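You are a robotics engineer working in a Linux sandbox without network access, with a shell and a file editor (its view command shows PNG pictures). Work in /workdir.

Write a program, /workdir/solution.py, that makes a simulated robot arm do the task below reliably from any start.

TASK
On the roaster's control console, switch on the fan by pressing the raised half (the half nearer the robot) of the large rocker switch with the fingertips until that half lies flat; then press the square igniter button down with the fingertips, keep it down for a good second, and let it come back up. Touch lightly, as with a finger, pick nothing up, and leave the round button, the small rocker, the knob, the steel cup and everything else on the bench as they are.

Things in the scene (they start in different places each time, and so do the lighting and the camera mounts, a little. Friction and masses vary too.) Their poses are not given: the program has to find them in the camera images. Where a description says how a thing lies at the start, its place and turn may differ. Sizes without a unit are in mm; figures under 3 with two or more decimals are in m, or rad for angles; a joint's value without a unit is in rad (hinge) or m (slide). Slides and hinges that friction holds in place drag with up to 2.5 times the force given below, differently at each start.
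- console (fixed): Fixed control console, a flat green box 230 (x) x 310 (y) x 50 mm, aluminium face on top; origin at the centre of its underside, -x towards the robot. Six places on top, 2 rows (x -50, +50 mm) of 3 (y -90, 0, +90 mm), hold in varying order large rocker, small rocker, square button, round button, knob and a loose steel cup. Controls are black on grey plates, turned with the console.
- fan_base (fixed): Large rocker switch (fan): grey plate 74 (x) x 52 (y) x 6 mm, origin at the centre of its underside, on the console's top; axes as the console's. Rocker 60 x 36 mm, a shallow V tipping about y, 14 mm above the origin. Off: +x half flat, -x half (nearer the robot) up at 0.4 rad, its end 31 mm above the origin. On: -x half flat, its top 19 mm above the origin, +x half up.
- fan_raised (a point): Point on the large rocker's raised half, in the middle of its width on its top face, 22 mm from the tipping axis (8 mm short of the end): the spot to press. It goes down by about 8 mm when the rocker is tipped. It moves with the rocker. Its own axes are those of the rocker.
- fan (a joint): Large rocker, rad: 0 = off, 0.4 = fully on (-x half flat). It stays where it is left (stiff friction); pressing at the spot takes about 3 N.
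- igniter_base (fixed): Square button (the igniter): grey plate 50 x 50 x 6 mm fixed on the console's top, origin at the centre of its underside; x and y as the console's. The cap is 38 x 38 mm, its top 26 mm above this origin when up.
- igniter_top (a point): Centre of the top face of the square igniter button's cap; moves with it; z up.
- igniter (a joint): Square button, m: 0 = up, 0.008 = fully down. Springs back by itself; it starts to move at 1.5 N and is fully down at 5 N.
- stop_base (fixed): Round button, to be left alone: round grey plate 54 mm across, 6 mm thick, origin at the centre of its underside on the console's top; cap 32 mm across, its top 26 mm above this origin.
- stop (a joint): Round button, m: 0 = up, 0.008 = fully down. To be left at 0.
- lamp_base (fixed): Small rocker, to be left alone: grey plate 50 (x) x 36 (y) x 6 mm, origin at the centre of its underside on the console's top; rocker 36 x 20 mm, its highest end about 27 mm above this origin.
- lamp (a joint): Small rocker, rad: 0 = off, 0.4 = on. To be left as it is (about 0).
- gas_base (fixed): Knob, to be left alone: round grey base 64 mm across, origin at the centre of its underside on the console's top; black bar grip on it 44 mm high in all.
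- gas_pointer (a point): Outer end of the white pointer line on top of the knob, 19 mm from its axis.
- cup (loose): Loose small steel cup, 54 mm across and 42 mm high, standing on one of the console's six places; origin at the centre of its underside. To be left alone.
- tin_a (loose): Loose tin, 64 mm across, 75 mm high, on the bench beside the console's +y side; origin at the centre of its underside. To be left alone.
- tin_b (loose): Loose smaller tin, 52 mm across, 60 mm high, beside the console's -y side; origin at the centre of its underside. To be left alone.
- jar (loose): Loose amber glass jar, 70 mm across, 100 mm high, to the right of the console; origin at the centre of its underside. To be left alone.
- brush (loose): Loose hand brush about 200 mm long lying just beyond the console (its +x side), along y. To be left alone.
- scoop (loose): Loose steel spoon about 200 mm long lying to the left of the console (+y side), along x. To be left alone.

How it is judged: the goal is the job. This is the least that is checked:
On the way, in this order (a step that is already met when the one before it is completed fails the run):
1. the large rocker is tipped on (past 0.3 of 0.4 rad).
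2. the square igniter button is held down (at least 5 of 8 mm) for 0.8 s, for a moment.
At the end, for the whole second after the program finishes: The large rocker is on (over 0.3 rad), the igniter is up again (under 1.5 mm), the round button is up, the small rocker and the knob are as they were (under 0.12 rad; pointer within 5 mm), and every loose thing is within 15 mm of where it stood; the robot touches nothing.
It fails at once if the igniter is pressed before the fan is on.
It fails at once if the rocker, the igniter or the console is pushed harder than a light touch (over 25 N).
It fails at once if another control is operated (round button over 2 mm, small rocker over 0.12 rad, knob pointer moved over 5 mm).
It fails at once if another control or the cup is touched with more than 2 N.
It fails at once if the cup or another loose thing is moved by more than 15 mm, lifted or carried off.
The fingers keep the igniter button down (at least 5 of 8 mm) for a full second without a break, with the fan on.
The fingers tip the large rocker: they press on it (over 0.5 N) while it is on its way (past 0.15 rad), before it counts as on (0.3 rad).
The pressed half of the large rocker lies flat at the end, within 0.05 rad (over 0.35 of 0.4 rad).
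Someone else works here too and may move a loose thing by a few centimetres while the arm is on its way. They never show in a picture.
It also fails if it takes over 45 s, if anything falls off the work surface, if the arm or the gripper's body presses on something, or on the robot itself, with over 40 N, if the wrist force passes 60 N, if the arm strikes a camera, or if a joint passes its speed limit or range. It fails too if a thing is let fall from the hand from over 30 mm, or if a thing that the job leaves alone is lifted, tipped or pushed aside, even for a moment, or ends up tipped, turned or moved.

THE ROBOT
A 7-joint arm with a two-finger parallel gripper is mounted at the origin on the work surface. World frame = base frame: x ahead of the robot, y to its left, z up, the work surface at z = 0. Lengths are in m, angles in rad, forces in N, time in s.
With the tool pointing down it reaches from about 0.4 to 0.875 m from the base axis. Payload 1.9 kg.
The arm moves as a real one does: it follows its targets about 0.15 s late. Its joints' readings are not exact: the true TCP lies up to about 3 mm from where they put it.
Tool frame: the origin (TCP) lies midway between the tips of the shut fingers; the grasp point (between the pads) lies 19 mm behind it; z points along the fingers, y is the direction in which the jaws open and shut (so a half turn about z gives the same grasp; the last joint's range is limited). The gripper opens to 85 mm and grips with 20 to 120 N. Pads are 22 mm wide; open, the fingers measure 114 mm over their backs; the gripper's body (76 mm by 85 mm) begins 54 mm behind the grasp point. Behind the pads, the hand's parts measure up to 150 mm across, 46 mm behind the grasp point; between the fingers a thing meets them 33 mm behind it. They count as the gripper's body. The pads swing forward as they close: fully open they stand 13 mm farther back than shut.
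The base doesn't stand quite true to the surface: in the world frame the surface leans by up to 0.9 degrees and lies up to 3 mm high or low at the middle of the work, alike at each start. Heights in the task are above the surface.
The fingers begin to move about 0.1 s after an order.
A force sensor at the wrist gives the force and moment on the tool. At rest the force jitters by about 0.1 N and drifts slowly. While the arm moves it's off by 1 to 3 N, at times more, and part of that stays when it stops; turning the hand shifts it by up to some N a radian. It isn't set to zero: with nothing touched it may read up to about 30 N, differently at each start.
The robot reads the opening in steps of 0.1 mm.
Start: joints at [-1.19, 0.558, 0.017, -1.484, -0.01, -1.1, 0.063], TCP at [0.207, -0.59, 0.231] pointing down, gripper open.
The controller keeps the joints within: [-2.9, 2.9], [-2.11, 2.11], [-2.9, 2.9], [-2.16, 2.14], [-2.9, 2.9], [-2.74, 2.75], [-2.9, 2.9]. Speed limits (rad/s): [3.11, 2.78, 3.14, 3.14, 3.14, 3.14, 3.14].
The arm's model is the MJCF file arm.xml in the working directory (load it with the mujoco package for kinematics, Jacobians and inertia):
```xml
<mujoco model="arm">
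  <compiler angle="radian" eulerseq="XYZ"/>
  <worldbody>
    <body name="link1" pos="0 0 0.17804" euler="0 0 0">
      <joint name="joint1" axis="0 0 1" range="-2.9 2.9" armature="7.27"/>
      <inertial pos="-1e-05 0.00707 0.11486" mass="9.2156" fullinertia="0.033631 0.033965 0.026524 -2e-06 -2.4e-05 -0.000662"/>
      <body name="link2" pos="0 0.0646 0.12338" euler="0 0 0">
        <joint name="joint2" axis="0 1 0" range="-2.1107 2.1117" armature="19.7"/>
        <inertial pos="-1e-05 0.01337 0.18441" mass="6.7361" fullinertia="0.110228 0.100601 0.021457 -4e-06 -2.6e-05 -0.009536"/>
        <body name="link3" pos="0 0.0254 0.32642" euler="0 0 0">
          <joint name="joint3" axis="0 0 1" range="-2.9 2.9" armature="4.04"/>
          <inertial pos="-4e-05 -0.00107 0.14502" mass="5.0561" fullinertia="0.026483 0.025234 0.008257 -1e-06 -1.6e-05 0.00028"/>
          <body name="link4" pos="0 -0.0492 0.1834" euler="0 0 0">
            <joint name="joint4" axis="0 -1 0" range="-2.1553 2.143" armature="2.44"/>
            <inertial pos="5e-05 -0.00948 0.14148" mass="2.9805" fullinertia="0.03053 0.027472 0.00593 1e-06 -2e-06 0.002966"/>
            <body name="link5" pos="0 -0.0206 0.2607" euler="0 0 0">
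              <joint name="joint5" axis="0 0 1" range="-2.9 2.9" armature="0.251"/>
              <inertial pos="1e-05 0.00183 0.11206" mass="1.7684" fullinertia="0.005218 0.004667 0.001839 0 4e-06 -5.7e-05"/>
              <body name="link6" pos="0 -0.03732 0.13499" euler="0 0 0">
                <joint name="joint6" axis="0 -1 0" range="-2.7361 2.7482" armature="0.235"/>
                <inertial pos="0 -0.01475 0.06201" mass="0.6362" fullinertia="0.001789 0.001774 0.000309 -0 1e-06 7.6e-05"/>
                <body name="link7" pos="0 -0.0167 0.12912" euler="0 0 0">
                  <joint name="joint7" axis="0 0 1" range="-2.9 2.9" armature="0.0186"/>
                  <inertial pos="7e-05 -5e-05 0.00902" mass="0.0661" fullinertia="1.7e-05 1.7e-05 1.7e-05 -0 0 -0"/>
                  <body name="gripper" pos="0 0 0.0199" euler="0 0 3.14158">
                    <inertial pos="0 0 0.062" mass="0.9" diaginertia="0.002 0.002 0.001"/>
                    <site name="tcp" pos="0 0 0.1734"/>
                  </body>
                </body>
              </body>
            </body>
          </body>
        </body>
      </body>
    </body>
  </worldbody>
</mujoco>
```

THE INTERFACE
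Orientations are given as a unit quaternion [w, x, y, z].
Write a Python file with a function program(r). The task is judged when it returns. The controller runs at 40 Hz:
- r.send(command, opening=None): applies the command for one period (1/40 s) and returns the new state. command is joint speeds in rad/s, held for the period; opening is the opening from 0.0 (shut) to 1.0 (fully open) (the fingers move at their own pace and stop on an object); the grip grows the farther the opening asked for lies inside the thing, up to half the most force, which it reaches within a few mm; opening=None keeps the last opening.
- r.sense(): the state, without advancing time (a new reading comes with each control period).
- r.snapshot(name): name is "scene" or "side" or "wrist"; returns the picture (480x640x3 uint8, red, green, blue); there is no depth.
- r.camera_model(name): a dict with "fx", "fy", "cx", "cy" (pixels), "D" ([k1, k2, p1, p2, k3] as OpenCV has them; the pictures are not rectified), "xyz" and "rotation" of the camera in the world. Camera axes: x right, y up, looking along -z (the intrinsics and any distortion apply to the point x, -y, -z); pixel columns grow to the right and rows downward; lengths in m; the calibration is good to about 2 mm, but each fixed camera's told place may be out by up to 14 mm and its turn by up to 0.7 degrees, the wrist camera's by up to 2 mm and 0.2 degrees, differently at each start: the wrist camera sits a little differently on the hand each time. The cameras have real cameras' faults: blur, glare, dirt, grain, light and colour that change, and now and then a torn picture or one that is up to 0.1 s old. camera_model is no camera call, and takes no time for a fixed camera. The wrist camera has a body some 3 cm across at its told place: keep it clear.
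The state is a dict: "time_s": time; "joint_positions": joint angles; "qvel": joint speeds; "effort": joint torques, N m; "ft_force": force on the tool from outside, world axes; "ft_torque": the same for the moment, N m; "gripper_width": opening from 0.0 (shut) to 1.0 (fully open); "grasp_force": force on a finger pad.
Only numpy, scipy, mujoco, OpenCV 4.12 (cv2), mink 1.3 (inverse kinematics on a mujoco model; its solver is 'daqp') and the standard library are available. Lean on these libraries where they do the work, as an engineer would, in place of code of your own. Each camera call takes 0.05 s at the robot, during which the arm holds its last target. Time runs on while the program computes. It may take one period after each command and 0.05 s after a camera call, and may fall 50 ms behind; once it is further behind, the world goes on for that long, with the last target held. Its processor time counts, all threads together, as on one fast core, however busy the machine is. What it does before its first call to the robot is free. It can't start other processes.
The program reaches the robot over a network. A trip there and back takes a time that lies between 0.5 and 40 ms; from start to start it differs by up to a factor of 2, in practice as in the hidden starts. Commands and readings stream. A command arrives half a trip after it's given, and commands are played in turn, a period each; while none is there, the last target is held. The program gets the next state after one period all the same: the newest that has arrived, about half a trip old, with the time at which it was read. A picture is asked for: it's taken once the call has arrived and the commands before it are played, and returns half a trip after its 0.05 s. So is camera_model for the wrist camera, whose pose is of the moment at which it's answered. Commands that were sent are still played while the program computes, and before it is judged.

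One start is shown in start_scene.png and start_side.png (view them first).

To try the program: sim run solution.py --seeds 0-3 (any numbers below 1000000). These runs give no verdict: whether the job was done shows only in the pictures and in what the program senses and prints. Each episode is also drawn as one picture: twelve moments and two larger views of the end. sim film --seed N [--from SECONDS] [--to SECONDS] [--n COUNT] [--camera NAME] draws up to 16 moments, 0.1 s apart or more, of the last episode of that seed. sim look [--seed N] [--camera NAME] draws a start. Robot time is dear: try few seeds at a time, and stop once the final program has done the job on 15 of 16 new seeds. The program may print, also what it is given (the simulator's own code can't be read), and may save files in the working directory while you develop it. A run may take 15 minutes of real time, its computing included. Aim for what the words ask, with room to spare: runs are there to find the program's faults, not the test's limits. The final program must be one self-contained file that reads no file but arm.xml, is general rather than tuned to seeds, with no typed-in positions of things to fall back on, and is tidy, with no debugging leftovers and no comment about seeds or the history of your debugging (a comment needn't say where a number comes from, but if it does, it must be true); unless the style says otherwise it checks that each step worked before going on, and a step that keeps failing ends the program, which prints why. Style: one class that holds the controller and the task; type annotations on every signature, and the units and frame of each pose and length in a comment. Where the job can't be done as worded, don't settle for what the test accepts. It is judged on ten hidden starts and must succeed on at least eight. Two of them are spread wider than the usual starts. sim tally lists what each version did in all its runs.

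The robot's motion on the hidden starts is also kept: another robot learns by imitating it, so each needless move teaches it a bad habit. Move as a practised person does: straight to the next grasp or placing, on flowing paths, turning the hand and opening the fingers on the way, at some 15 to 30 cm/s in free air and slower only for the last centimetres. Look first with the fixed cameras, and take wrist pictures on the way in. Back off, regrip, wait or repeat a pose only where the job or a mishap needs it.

View /workdir/start_scene.png

View /workdir/start_side.png

```bash
cd /workdir; ls -la; sim --help; cat arm.xml | head -5; nproc; python -c "import sys; print(sys.version)"
```

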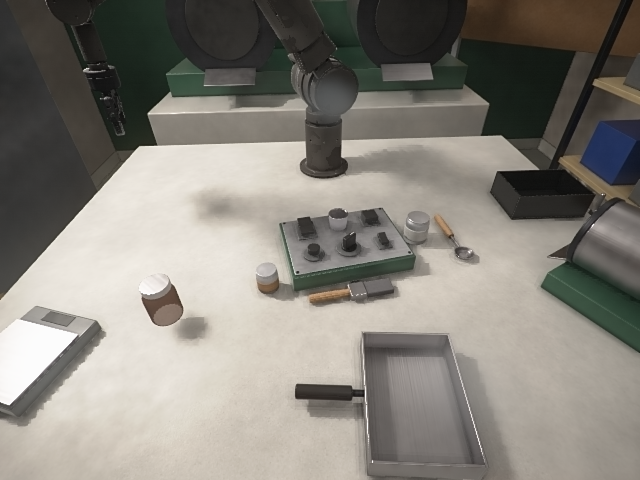

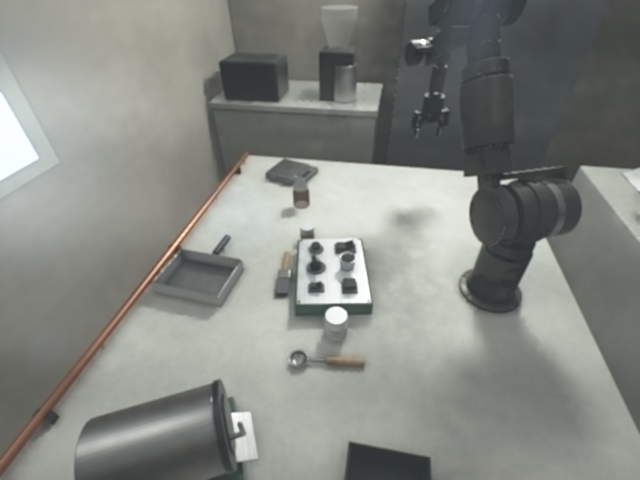

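```text
total 596
drwxr-xr-x  3 agent agent   4096 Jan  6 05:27 .
drwxr-xr-x 23 root  root    4096 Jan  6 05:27 ..
-rw-r--r--  1 agent agent   2421 Jan  1  1970 arm.xml
drwxr-xr-x  2 agent agent   4096 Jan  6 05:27 pics
-rw-r--r--  1 agent agent 317874 Jan  1  1970 start_scene.png
-rw-r--r--  1 agent agent 273747 Jan  1  1970 start_side.png
usage: sim [-h] {run,look,film,tally} ...

positional arguments:
  {run,look,film,tally}

options:
  -h, --help            show this help message and exit
<mujoco model="arm">
  <compiler angle="radian" eulerseq="XYZ"/>
  <worldbody>
    <body name="link1" pos="0 0 0.17804" euler="0 0 0">
      <joint name="joint1" axis="0 0 1" range="-2.9 2.9" armature="7.27"/>
4
3.13.15 (main, Aug  5 2026, 12:25:43) [GCC 15.3.0]
```

```bash
cd /workdir; sim run --help; sim look --help; sim film --help; sim tally --help; ls pics; pip list 2>/dev/null | head -50
```

```text
usage: sim run [-h] [--seeds SEEDS] [--film] program

positional arguments:
  program

options:
  -h, --help     show this help message and exit
  --seeds SEEDS
  --film
usage: sim look [-h] [--seed SEED] [--camera CAMERA]

options:
  -h, --help       show this help message and exit
  --seed SEED
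  --camera CAMERA
usage: sim film [-h] [--seed SEED] [--from START] [--to STOP] [--n N]
                [--camera CAMERA]

options:
  -h, --help       show this help message and exit
  --seed SEED
  --from START
  --to STOP
  --n N
  --camera CAMERA
usage: sim tally [-h] [program]

positional arguments:
  program

options:
  -h, --help  show this help message and exit
```

```bash
cd /workdir; for s in 1 2 3; do for c in scene side wrist; do sim look --seed $s --camera $c; done; done; ls pics
```

```text
picture: /workdir/pics/look_1.png
picture: /workdir/pics/look_2.png
picture: /workdir/pics/look_3.png
picture: /workdir/pics/look_4.png
picture: /workdir/pics/look_5.png
picture: /workdir/pics/look_6.png
picture: /workdir/pics/look_7.png
picture: /workdir/pics/look_8.png
picture: /workdir/pics/look_9.png
look_1.png
look_2.png
look_3.png
look_4.png
look_5.png
look_6.png
look_7.png
look_8.png
look_9.png
```

```bash
cd /workdir; python -c "
import cv2,numpy as np
im=[cv2.imread(f'pics/look_{i}.png') for i in range(1,10)]
print([i.shape for i in im])
cv2.imwrite('/tmp/m.png',np.vstack([np.hstack(im[3*k:3*k+3]) for k in range(3)]))"
```

View /tmp/m.png

```text
[(480, 640, 3), (480, 640, 3), (480, 640, 3), (480, 640, 3), (480, 640, 3), (480, 640, 3), (480, 640, 3), (480, 640, 3), (480, 640, 3)]
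```

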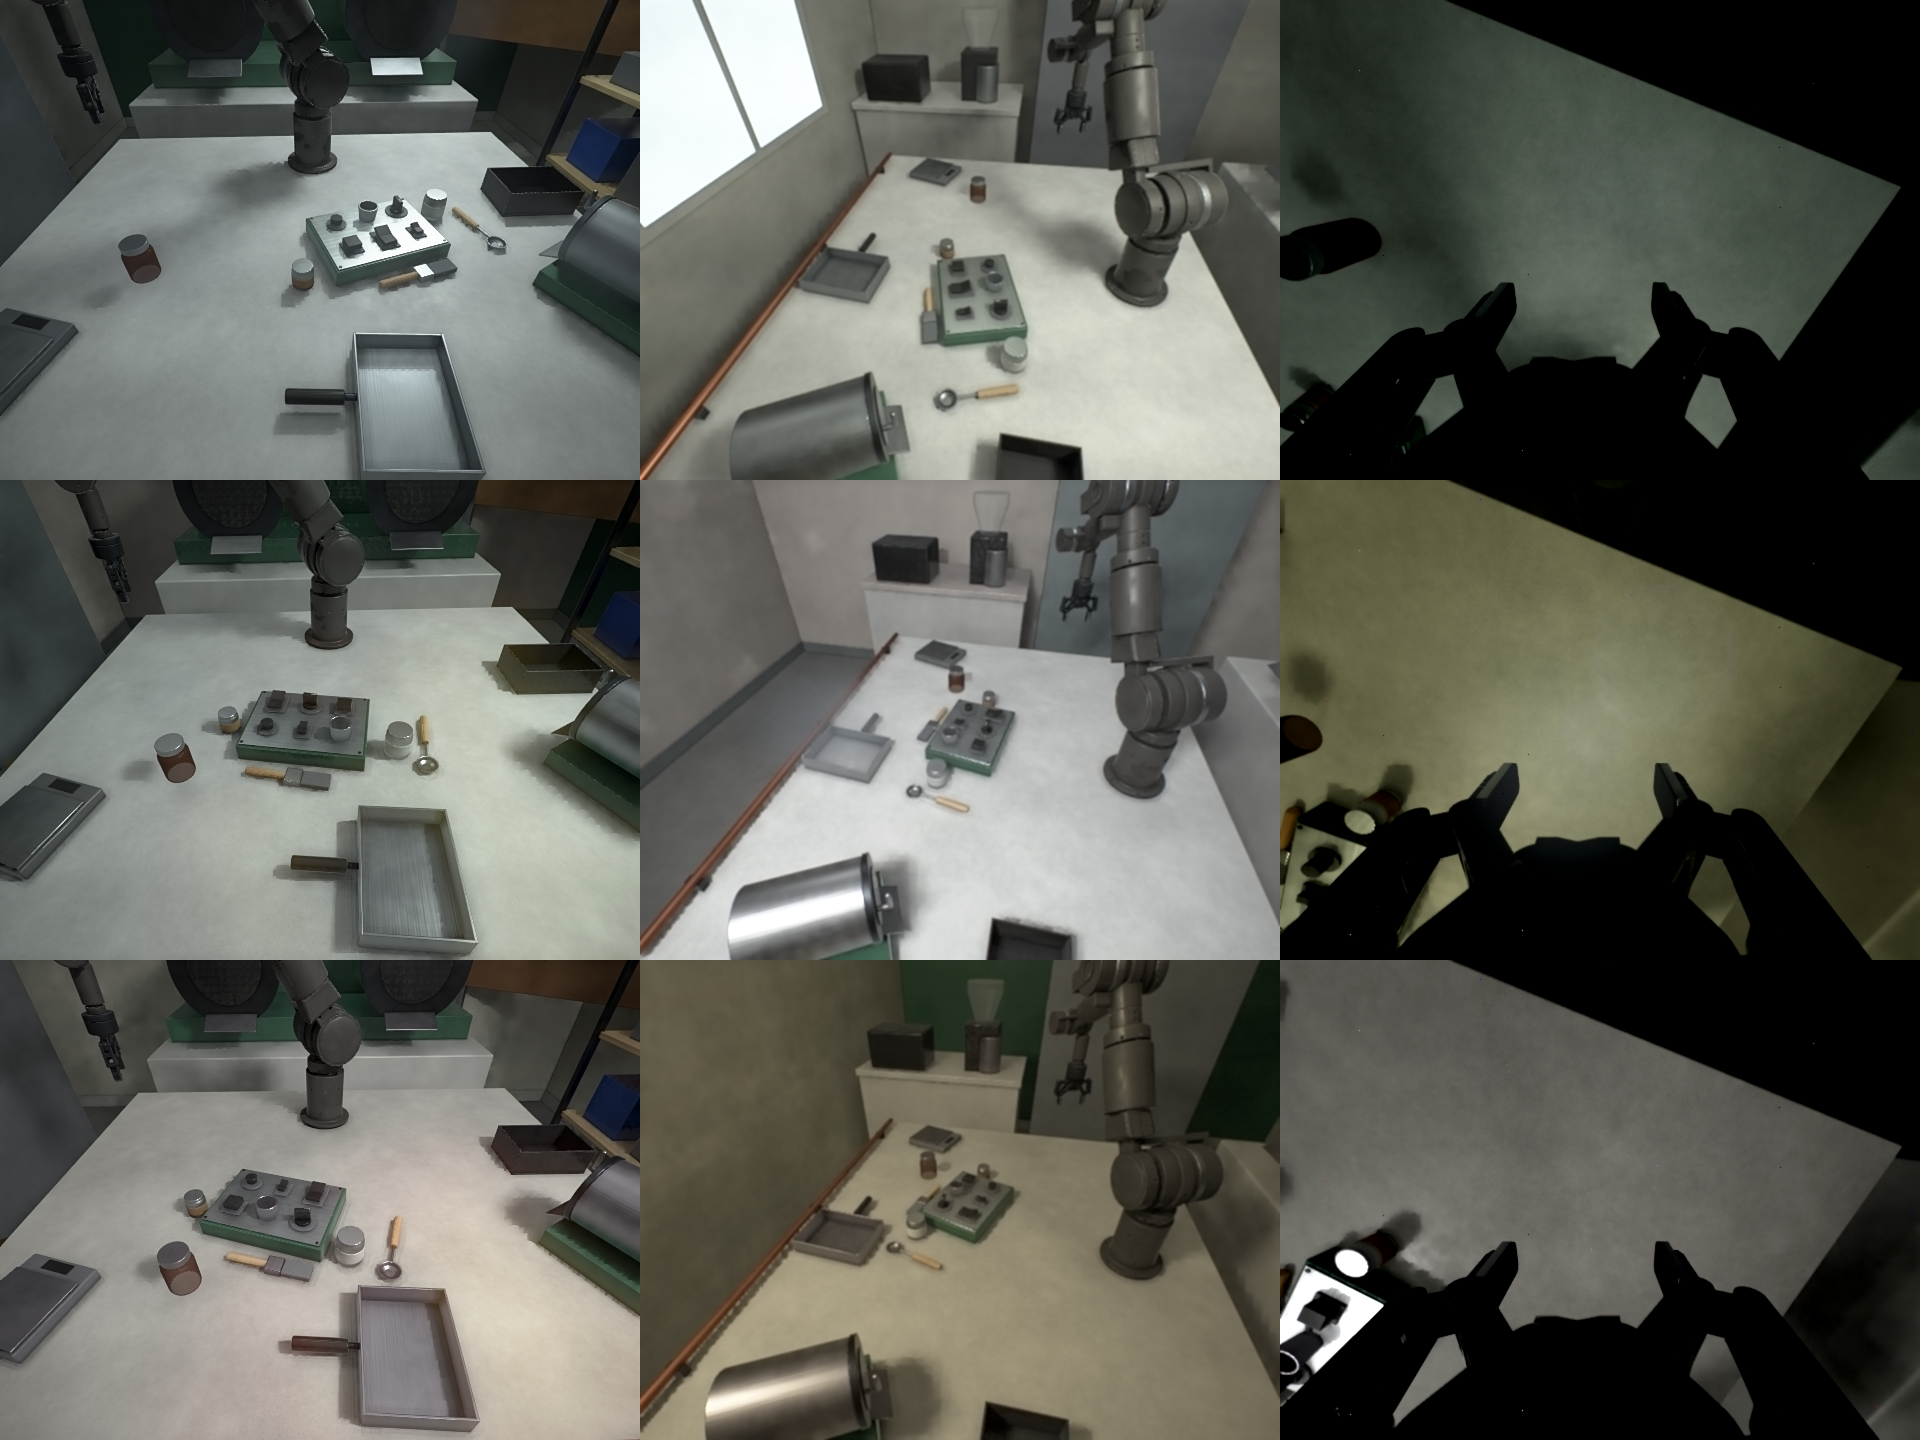

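```bash
cd /workdir; mkdir -p data; cat > probe0.py <<'E'
import numpy as np, mujoco
def program(r):
    np.set_printoptions(precision=4,suppress=True)
    m=mujoco.MjModel.from_xml_path('arm.xml'); d=mujoco.MjData(m)
    s=r.sense(); print(s)
    d.qpos[:]=s['joint_positions']; mujoco.mj_forward(m,d)
    p=d.site_xpos[0]; R=d.site_xmat[0].reshape(3,3); print(p,R)
    for n in ('scene','side','wrist'):
        c=r.camera_model(n); print(n,c)
    Rc=np.array(c['rotation']); 
    if Rc.size==4:
        M=np.zeros(9); mujoco.mju_quat2Mat(M,Rc); Rc=M.reshape(3,3)
    print(R.T@(np.array(c['xyz'])-p), R.T@Rc)
E
sim run probe0.py --seeds 1
```

```text
seed 1: ran (1.3 s)
  peaks (forces smoothed over 0.04 s; joint_speed as a share of its limit): {'wrist_N': 0.07, 'joint_speed': 0.0}
  printed:
    {'time_s': 0.0, 'joint_positions': array([-1.1898,  0.5589,  0.0174, -1.4848, -0.0102, -1.0996,  0.0626]), 'qvel': array([-0.0028, -0.0008,  0.0036,  0.0022,  0.0022,  0.0025,  0.0013]), 'effort': array([ -0.7447, -77.0416,  -2.6809,  15.0475,  -0.7378,   0.0223,
             0.007 ]), 'ft_force': array([ 0.7524, -5.348 , -2.3545]), 'ft_torque': array([ 0.0146, -0.0075,  0.0104]), 'grasp_force': 0.0, 'gripper_width': 1.0}
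    [ 0.2071 -0.5893  0.2304] [[ 0.3315 -0.9435 -0.0005]
     [-0.9435 -0.3315  0.0016]
     [-0.0016 -0.     -1.    ]]
    scene {'fx': 348.66666666666663, 'fy': 348.66666666666663, 'cx': 319.8333333333333, 'cy': 239.83333333333334, 'D': array([0., 0., 0., 0., 0.]), 'xyz': array([ 1.191 , -0.0546,  0.6036]), 'rotation': array([0.6563, 0.3132, 0.2826, 0.6255])}
    side {'fx': 349.69333333333327, 'fy': 349.48, 'cx': 320.84666666666664, 'cy': 244.40666666666667, 'D': array([0., 0., 0., 0., 0.]), 'xyz': array([0.3825, 0.8483, 0.8193]), 'rotation': array([-0.0749, -0.0494,  0.4202,  0.903 ])}
    wrist {'fx': 233.89522240527182, 'fy': 233.36540362438222, 'cx': 317.53887973640855, 'cy': 238.1635914332784, 'D': array([0., 0., 0., 0., 0.]), 'xyz': array([ 0.2258, -0.666 ,  0.3734]), 'rotation': array([-0.1657,  0.0254, -0.1518,  0.9741])}
    [ 0.0783  0.0078 -0.1431] [[-0.001   0.9531  0.3026]
     [ 1.      0.0008  0.001 ]
     [ 0.0007  0.3026 -0.9531]]
1 run
```

```bash
cd /workdir; cat > probe1.py <<'E'
import numpy as np, mujoco, pickle, time, os
from scipy.spatial.transform import Rotation as Rot
def program(r):
    m=mujoco.MjModel.from_xml_path('arm.xml'); d=mujoco.MjData(m)
    def fk(q):
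        d.qpos[:]=q; mujoco.mj_kinematics(m,d); mujoco.mj_comPos(m,d)
        return d.site_xpos[0].copy(), d.site_xmat[0].reshape(3,3).copy()
    s=r.sense(); q=s['joint_positions'].copy()
    out={'s0':s,'cams':{n:r.camera_model(n) for n in('scene','side','wrist')},'pics':[],'log':[]}
    for n in('scene','side'): out[n]=r.snapshot(n)
    def go(p1,yaw,T):
        nonlocal q
        p0,R0=fk(q); R1=Rot.from_euler('z',yaw).as_matrix()@np.diag([1,-1,-1.])
        rv=Rot.from_matrix(R1@R0.T).as_rotvec(); N=int(T*40)
        for k in range(1,N+13):
            u=min(k/N,1); u=u**3*(10-15*u+6*u*u)
            p,R=fk(q); J=np.zeros((6,7)); mujoco.mj_jacSite(m,d,J[:3],J[3:],0)
            e=np.r_[p0+u*(np.array(p1)-p0)-p,Rot.from_matrix(Rot.from_rotvec(u*rv).as_matrix()@R0@R.T).as_rotvec()]
            dq=J.T@np.linalg.solve(J@J.T+1e-6*np.eye(6),e); q=q+dq
            s=r.send(dq*40,0.0); out['log'].append((q.copy(),s))
        out['pics'].append((r.snapshot('wrist'),r.sense(),r.camera_model('wrist')))
    go([0.48,-0.15,0.23],-0.2,2.5)
    go([0.48,0.0,0.17],0,1.2)
    pickle.dump(out,open(f'data/p1_{len(os.listdir("data")):02d}.pkl','wb'))
E
sim run probe1.py --seeds 0-3; ls data
```

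```text
seed 0: ran (5.82 s)
  peaks (forces smoothed over 0.04 s; joint_speed as a share of its limit): {'wrist_N': 1.06, 'joint_speed': 0.17}
seed 1: ran (5.82 s)
  peaks (forces smoothed over 0.04 s; joint_speed as a share of its limit): {'wrist_N': 1.07, 'joint_speed': 0.17}
seed 2: ran (5.82 s)
  peaks (forces smoothed over 0.04 s; joint_speed as a share of its limit): {'wrist_N': 1.06, 'joint_speed': 0.17}
seed 3: ran (5.82 s)
  peaks (forces smoothed over 0.04 s; joint_speed as a share of its limit): {'wrist_N': 1.06, 'joint_speed': 0.17}
seed 0 drawn, picture: /workdir/pics/film_5_0.png
seed 1 drawn, picture: /workdir/pics/film_5_1.png
seed 2 drawn, picture: /workdir/pics/film_5_2.png
seed 3 drawn, picture: /workdir/pics/film_5_3.png
4 run
p1_00.pkl
p1_01.pkl
p1_02.pkl
p1_03.pkl
```

```bash
cd /workdir; python -c "
import cv2,numpy as np,pickle
rows=[]
for i in range(4):
    o=pickle.load(open(f'data/p1_{i:02d}.pkl','rb'))
    a=cv2.resize(o['scene'][160:340,190:490],(640,384),interpolation=cv2.INTER_CUBIC); a=np.pad(a,((0,96),(0,0),(0,0)))
    rows.append(np.hstack([a,o['pics'][0][0],o['pics'][1][0]]))
    print(o['cams']['scene']['xyz'],o['cams']['side']['xyz'],o['cams']['wrist'])
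cv2.imwrite('/tmp/m.png',np.vstack(rows)[...,::-1])"
```

View /tmp/m.png

```text
[ 1.20299287 -0.03674584  0.62966544] [0.36218995 0.86639564 0.80828785] {'fx': 233.89522240527182, 'fy': 233.36540362438222, 'cx': 317.53887973640855, 'cy': 238.1635914332784, 'D': array([0., 0., 0., 0., 0.]), 'xyz': array([ 0.22575577, -0.66602581,  0.37341214]), 'rotation': array([-0.16567207,  0.02542183, -0.15182497,  0.97409223])}
[ 1.20118596 -0.02309578  0.62791285] [0.38071999 0.85692497 0.84249471] {'fx': 233.89522240527182, 'fy': 233.36540362438222, 'cx': 317.53887973640855, 'cy': 238.1635914332784, 'D': array([0., 0., 0., 0., 0.]), 'xyz': array([ 0.2257556 , -0.66602667,  0.37341076]), 'rotation': array([-0.16567207,  0.02542183, -0.15182497,  0.97409223])}
[ 1.1841971  -0.03589471  0.64977509] [0.38287198 0.8349124  0.80376714] {'fx': 233.89522240527182, 'fy': 233.36540362438222, 'cx': 317.53887973640855, 'cy': 238.1635914332784, 'D': array([0., 0., 0., 0., 0.]), 'xyz': array([ 0.22575577, -0.66602583,  0.37341209]), 'rotation': array([-0.16567207,  0.02542183, -0.15182497,  0.97409223])}
[ 1.19096253 -0.05456099  0.60364284] [0.38249065 0.84827212 0.81926328] {'fx': 233.89522240527182, 'fy': 233.36540362438222, 'cx': 317.53887973640855, 'cy': 238.1635914332784, 'D': array([0., 0., 0., 0., 0.]), 'xyz': array([ 0.22575463, -0.6660261 ,  0.37341196]), 'rotation': array([-0.16567207,  0.02542183, -0.15182497,  0.97409223])}
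```

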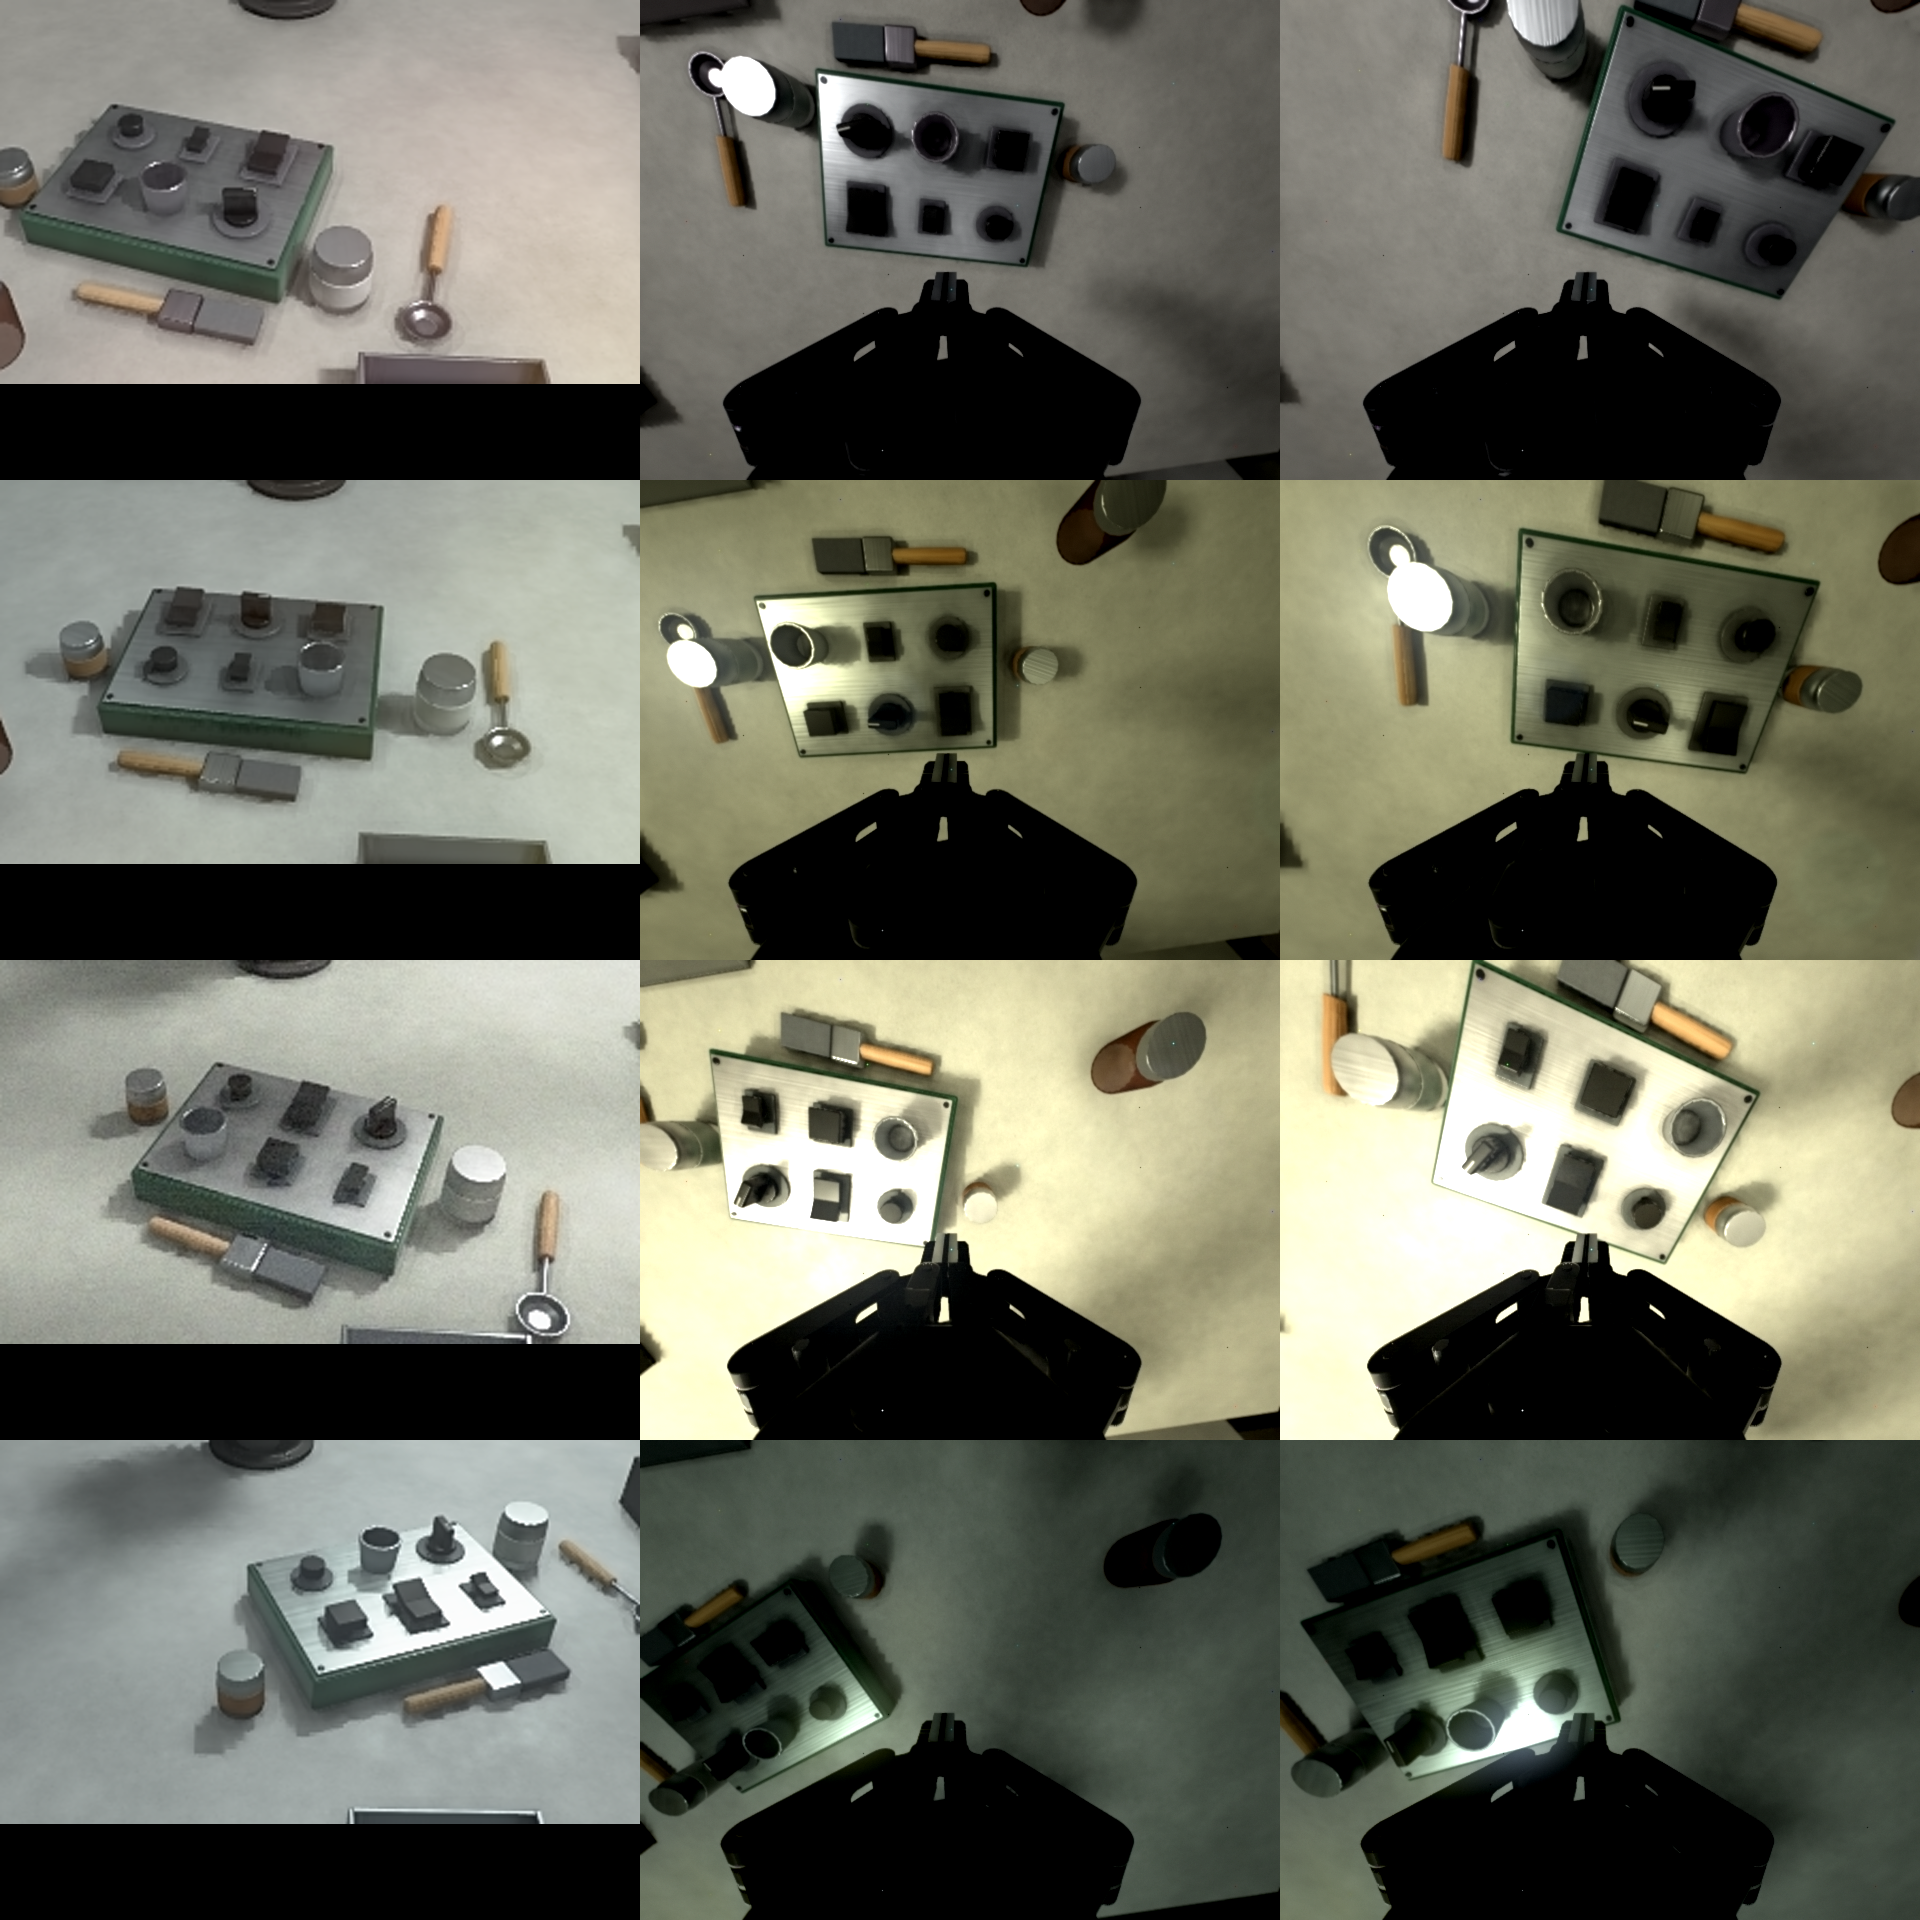

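```bash
cd /workdir; cat > geo.py <<'E'
import cv2,numpy as np,pickle
from scipy.spatial.transform import Rotation as Rot
from scipy.optimize import least_squares
np.set_printoptions(precision=4,suppress=True)
def RR(c): return Rot.from_quat(c['rotation'],scalar_first=True).as_matrix()@np.diag([1,-1,-1])
def proj(c,P):
    p=(P-c['xyz'])@RR(c); return p[...,:2]/p[...,2:]*[c['fx'],c['fy']]+[c['cx'],c['cy']]
# order: (+x,+y),(+x,-y),(-x,-y),(-x,+y)
pts={0:[[(183,80),(415,112),(382,260),(190,241)],[(349,20),(604,127),(497,292),(288,226)]],
1:[[(122,125),(346,113),(348,261),(163,271)],[(249,62),(529,110),(462,286),(239,257)]],
2:[[(80,100),(306,144),(286,283),(94,254)],[(200,14),(467,139),(383,297),(160,219)]]}
tiles=[]
for i in pts:
    o=pickle.load(open(f'data/p1_{i:02d}.pkl','rb'))
    uv=[]
    for k in range(2):
        g=cv2.GaussianBlur(np.log(o['pics'][k][0].mean(2)+5),(0,0),1.5); l=[]
        g=g-cv2.GaussianBlur(g,(0,0),2.5)
        for u,v in pts[i][k]:
            w=g[v-3:v+4,u-3:u+4]; w=np.maximum(w.min()*0.5-w,0); yy,xx=np.mgrid[-3:4,-3:4]
            l.append((u+(w*xx).sum()/w.sum(),v+(w*yy).sum()/w.sum()))
        uv.append(np.array(l))
    def W(x,P): return Rot.from_euler('xyz',x[3:6]).apply(P)+x[:3]
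    f=lambda x:np.concatenate([(proj(o['pics'][k][2],W(x,np.array([[1,1,0],[1,-1,0],[-1,-1,0],[-1,1,0]])*[x[6],x[7],0]))-uv[k]).ravel() for k in range(2)])
    s=least_squares(f,[.55,0,.05,0,0,0,.1,.14]); print(s.x,np.abs(s.fun).max())
    for k in range(2):
        gx,gy=np.mgrid[.14:-.14:-.0005,.18:-.18:-.0005]
        P=W(s.x,np.stack([gx,gy,0*gx],-1).reshape(-1,3)); m=proj(o['pics'][k][2],P).reshape(*gx.shape,2).astype('f4')
        t=cv2.remap(o['pics'][k][0],m,None,cv2.INTER_CUBIC); t=(255*(t/255)**.6).astype('u1')
        for x in(-.05,.05):
            for y in(-.09,0,.09): cv2.drawMarker(t,(round((.18-y)/.0005),round((.14-x)/.0005)),(255,0,0),0,10)
        cv2.rectangle(t,(50,50),(670,510),(255,0,0))
        tiles.append(t)
cv2.imwrite('/tmp/m.png',np.vstack([np.hstack(tiles[2*k:2*k+2]) for k in range(3)])[...,::-1])
E
python geo.py; time (mkdir -p looks; for s in $(seq 100 129); do for c in scene side; do f=$(sim look --seed $s --camera $c | sed 's/picture: //'); mv $f looks/${s}_$c.png; done; done)
```

View /tmp/m.png

```text
[ 0.5422 -0.1388  0.0524  0.0112 -0.003  -0.3209  0.1004  0.1399] 1.4425661371204086
[ 0.5304 -0.0673  0.0526  0.0029 -0.0044 -0.1498  0.1002  0.1396] 1.0315129217347874
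[ 0.5414  0.0031  0.0524  0.0095 -0.001  -0.3784  0.1008  0.1407] 2.741785282598073

real	1m2.164s
user	0m1.531s
sys	0m0.355s
```

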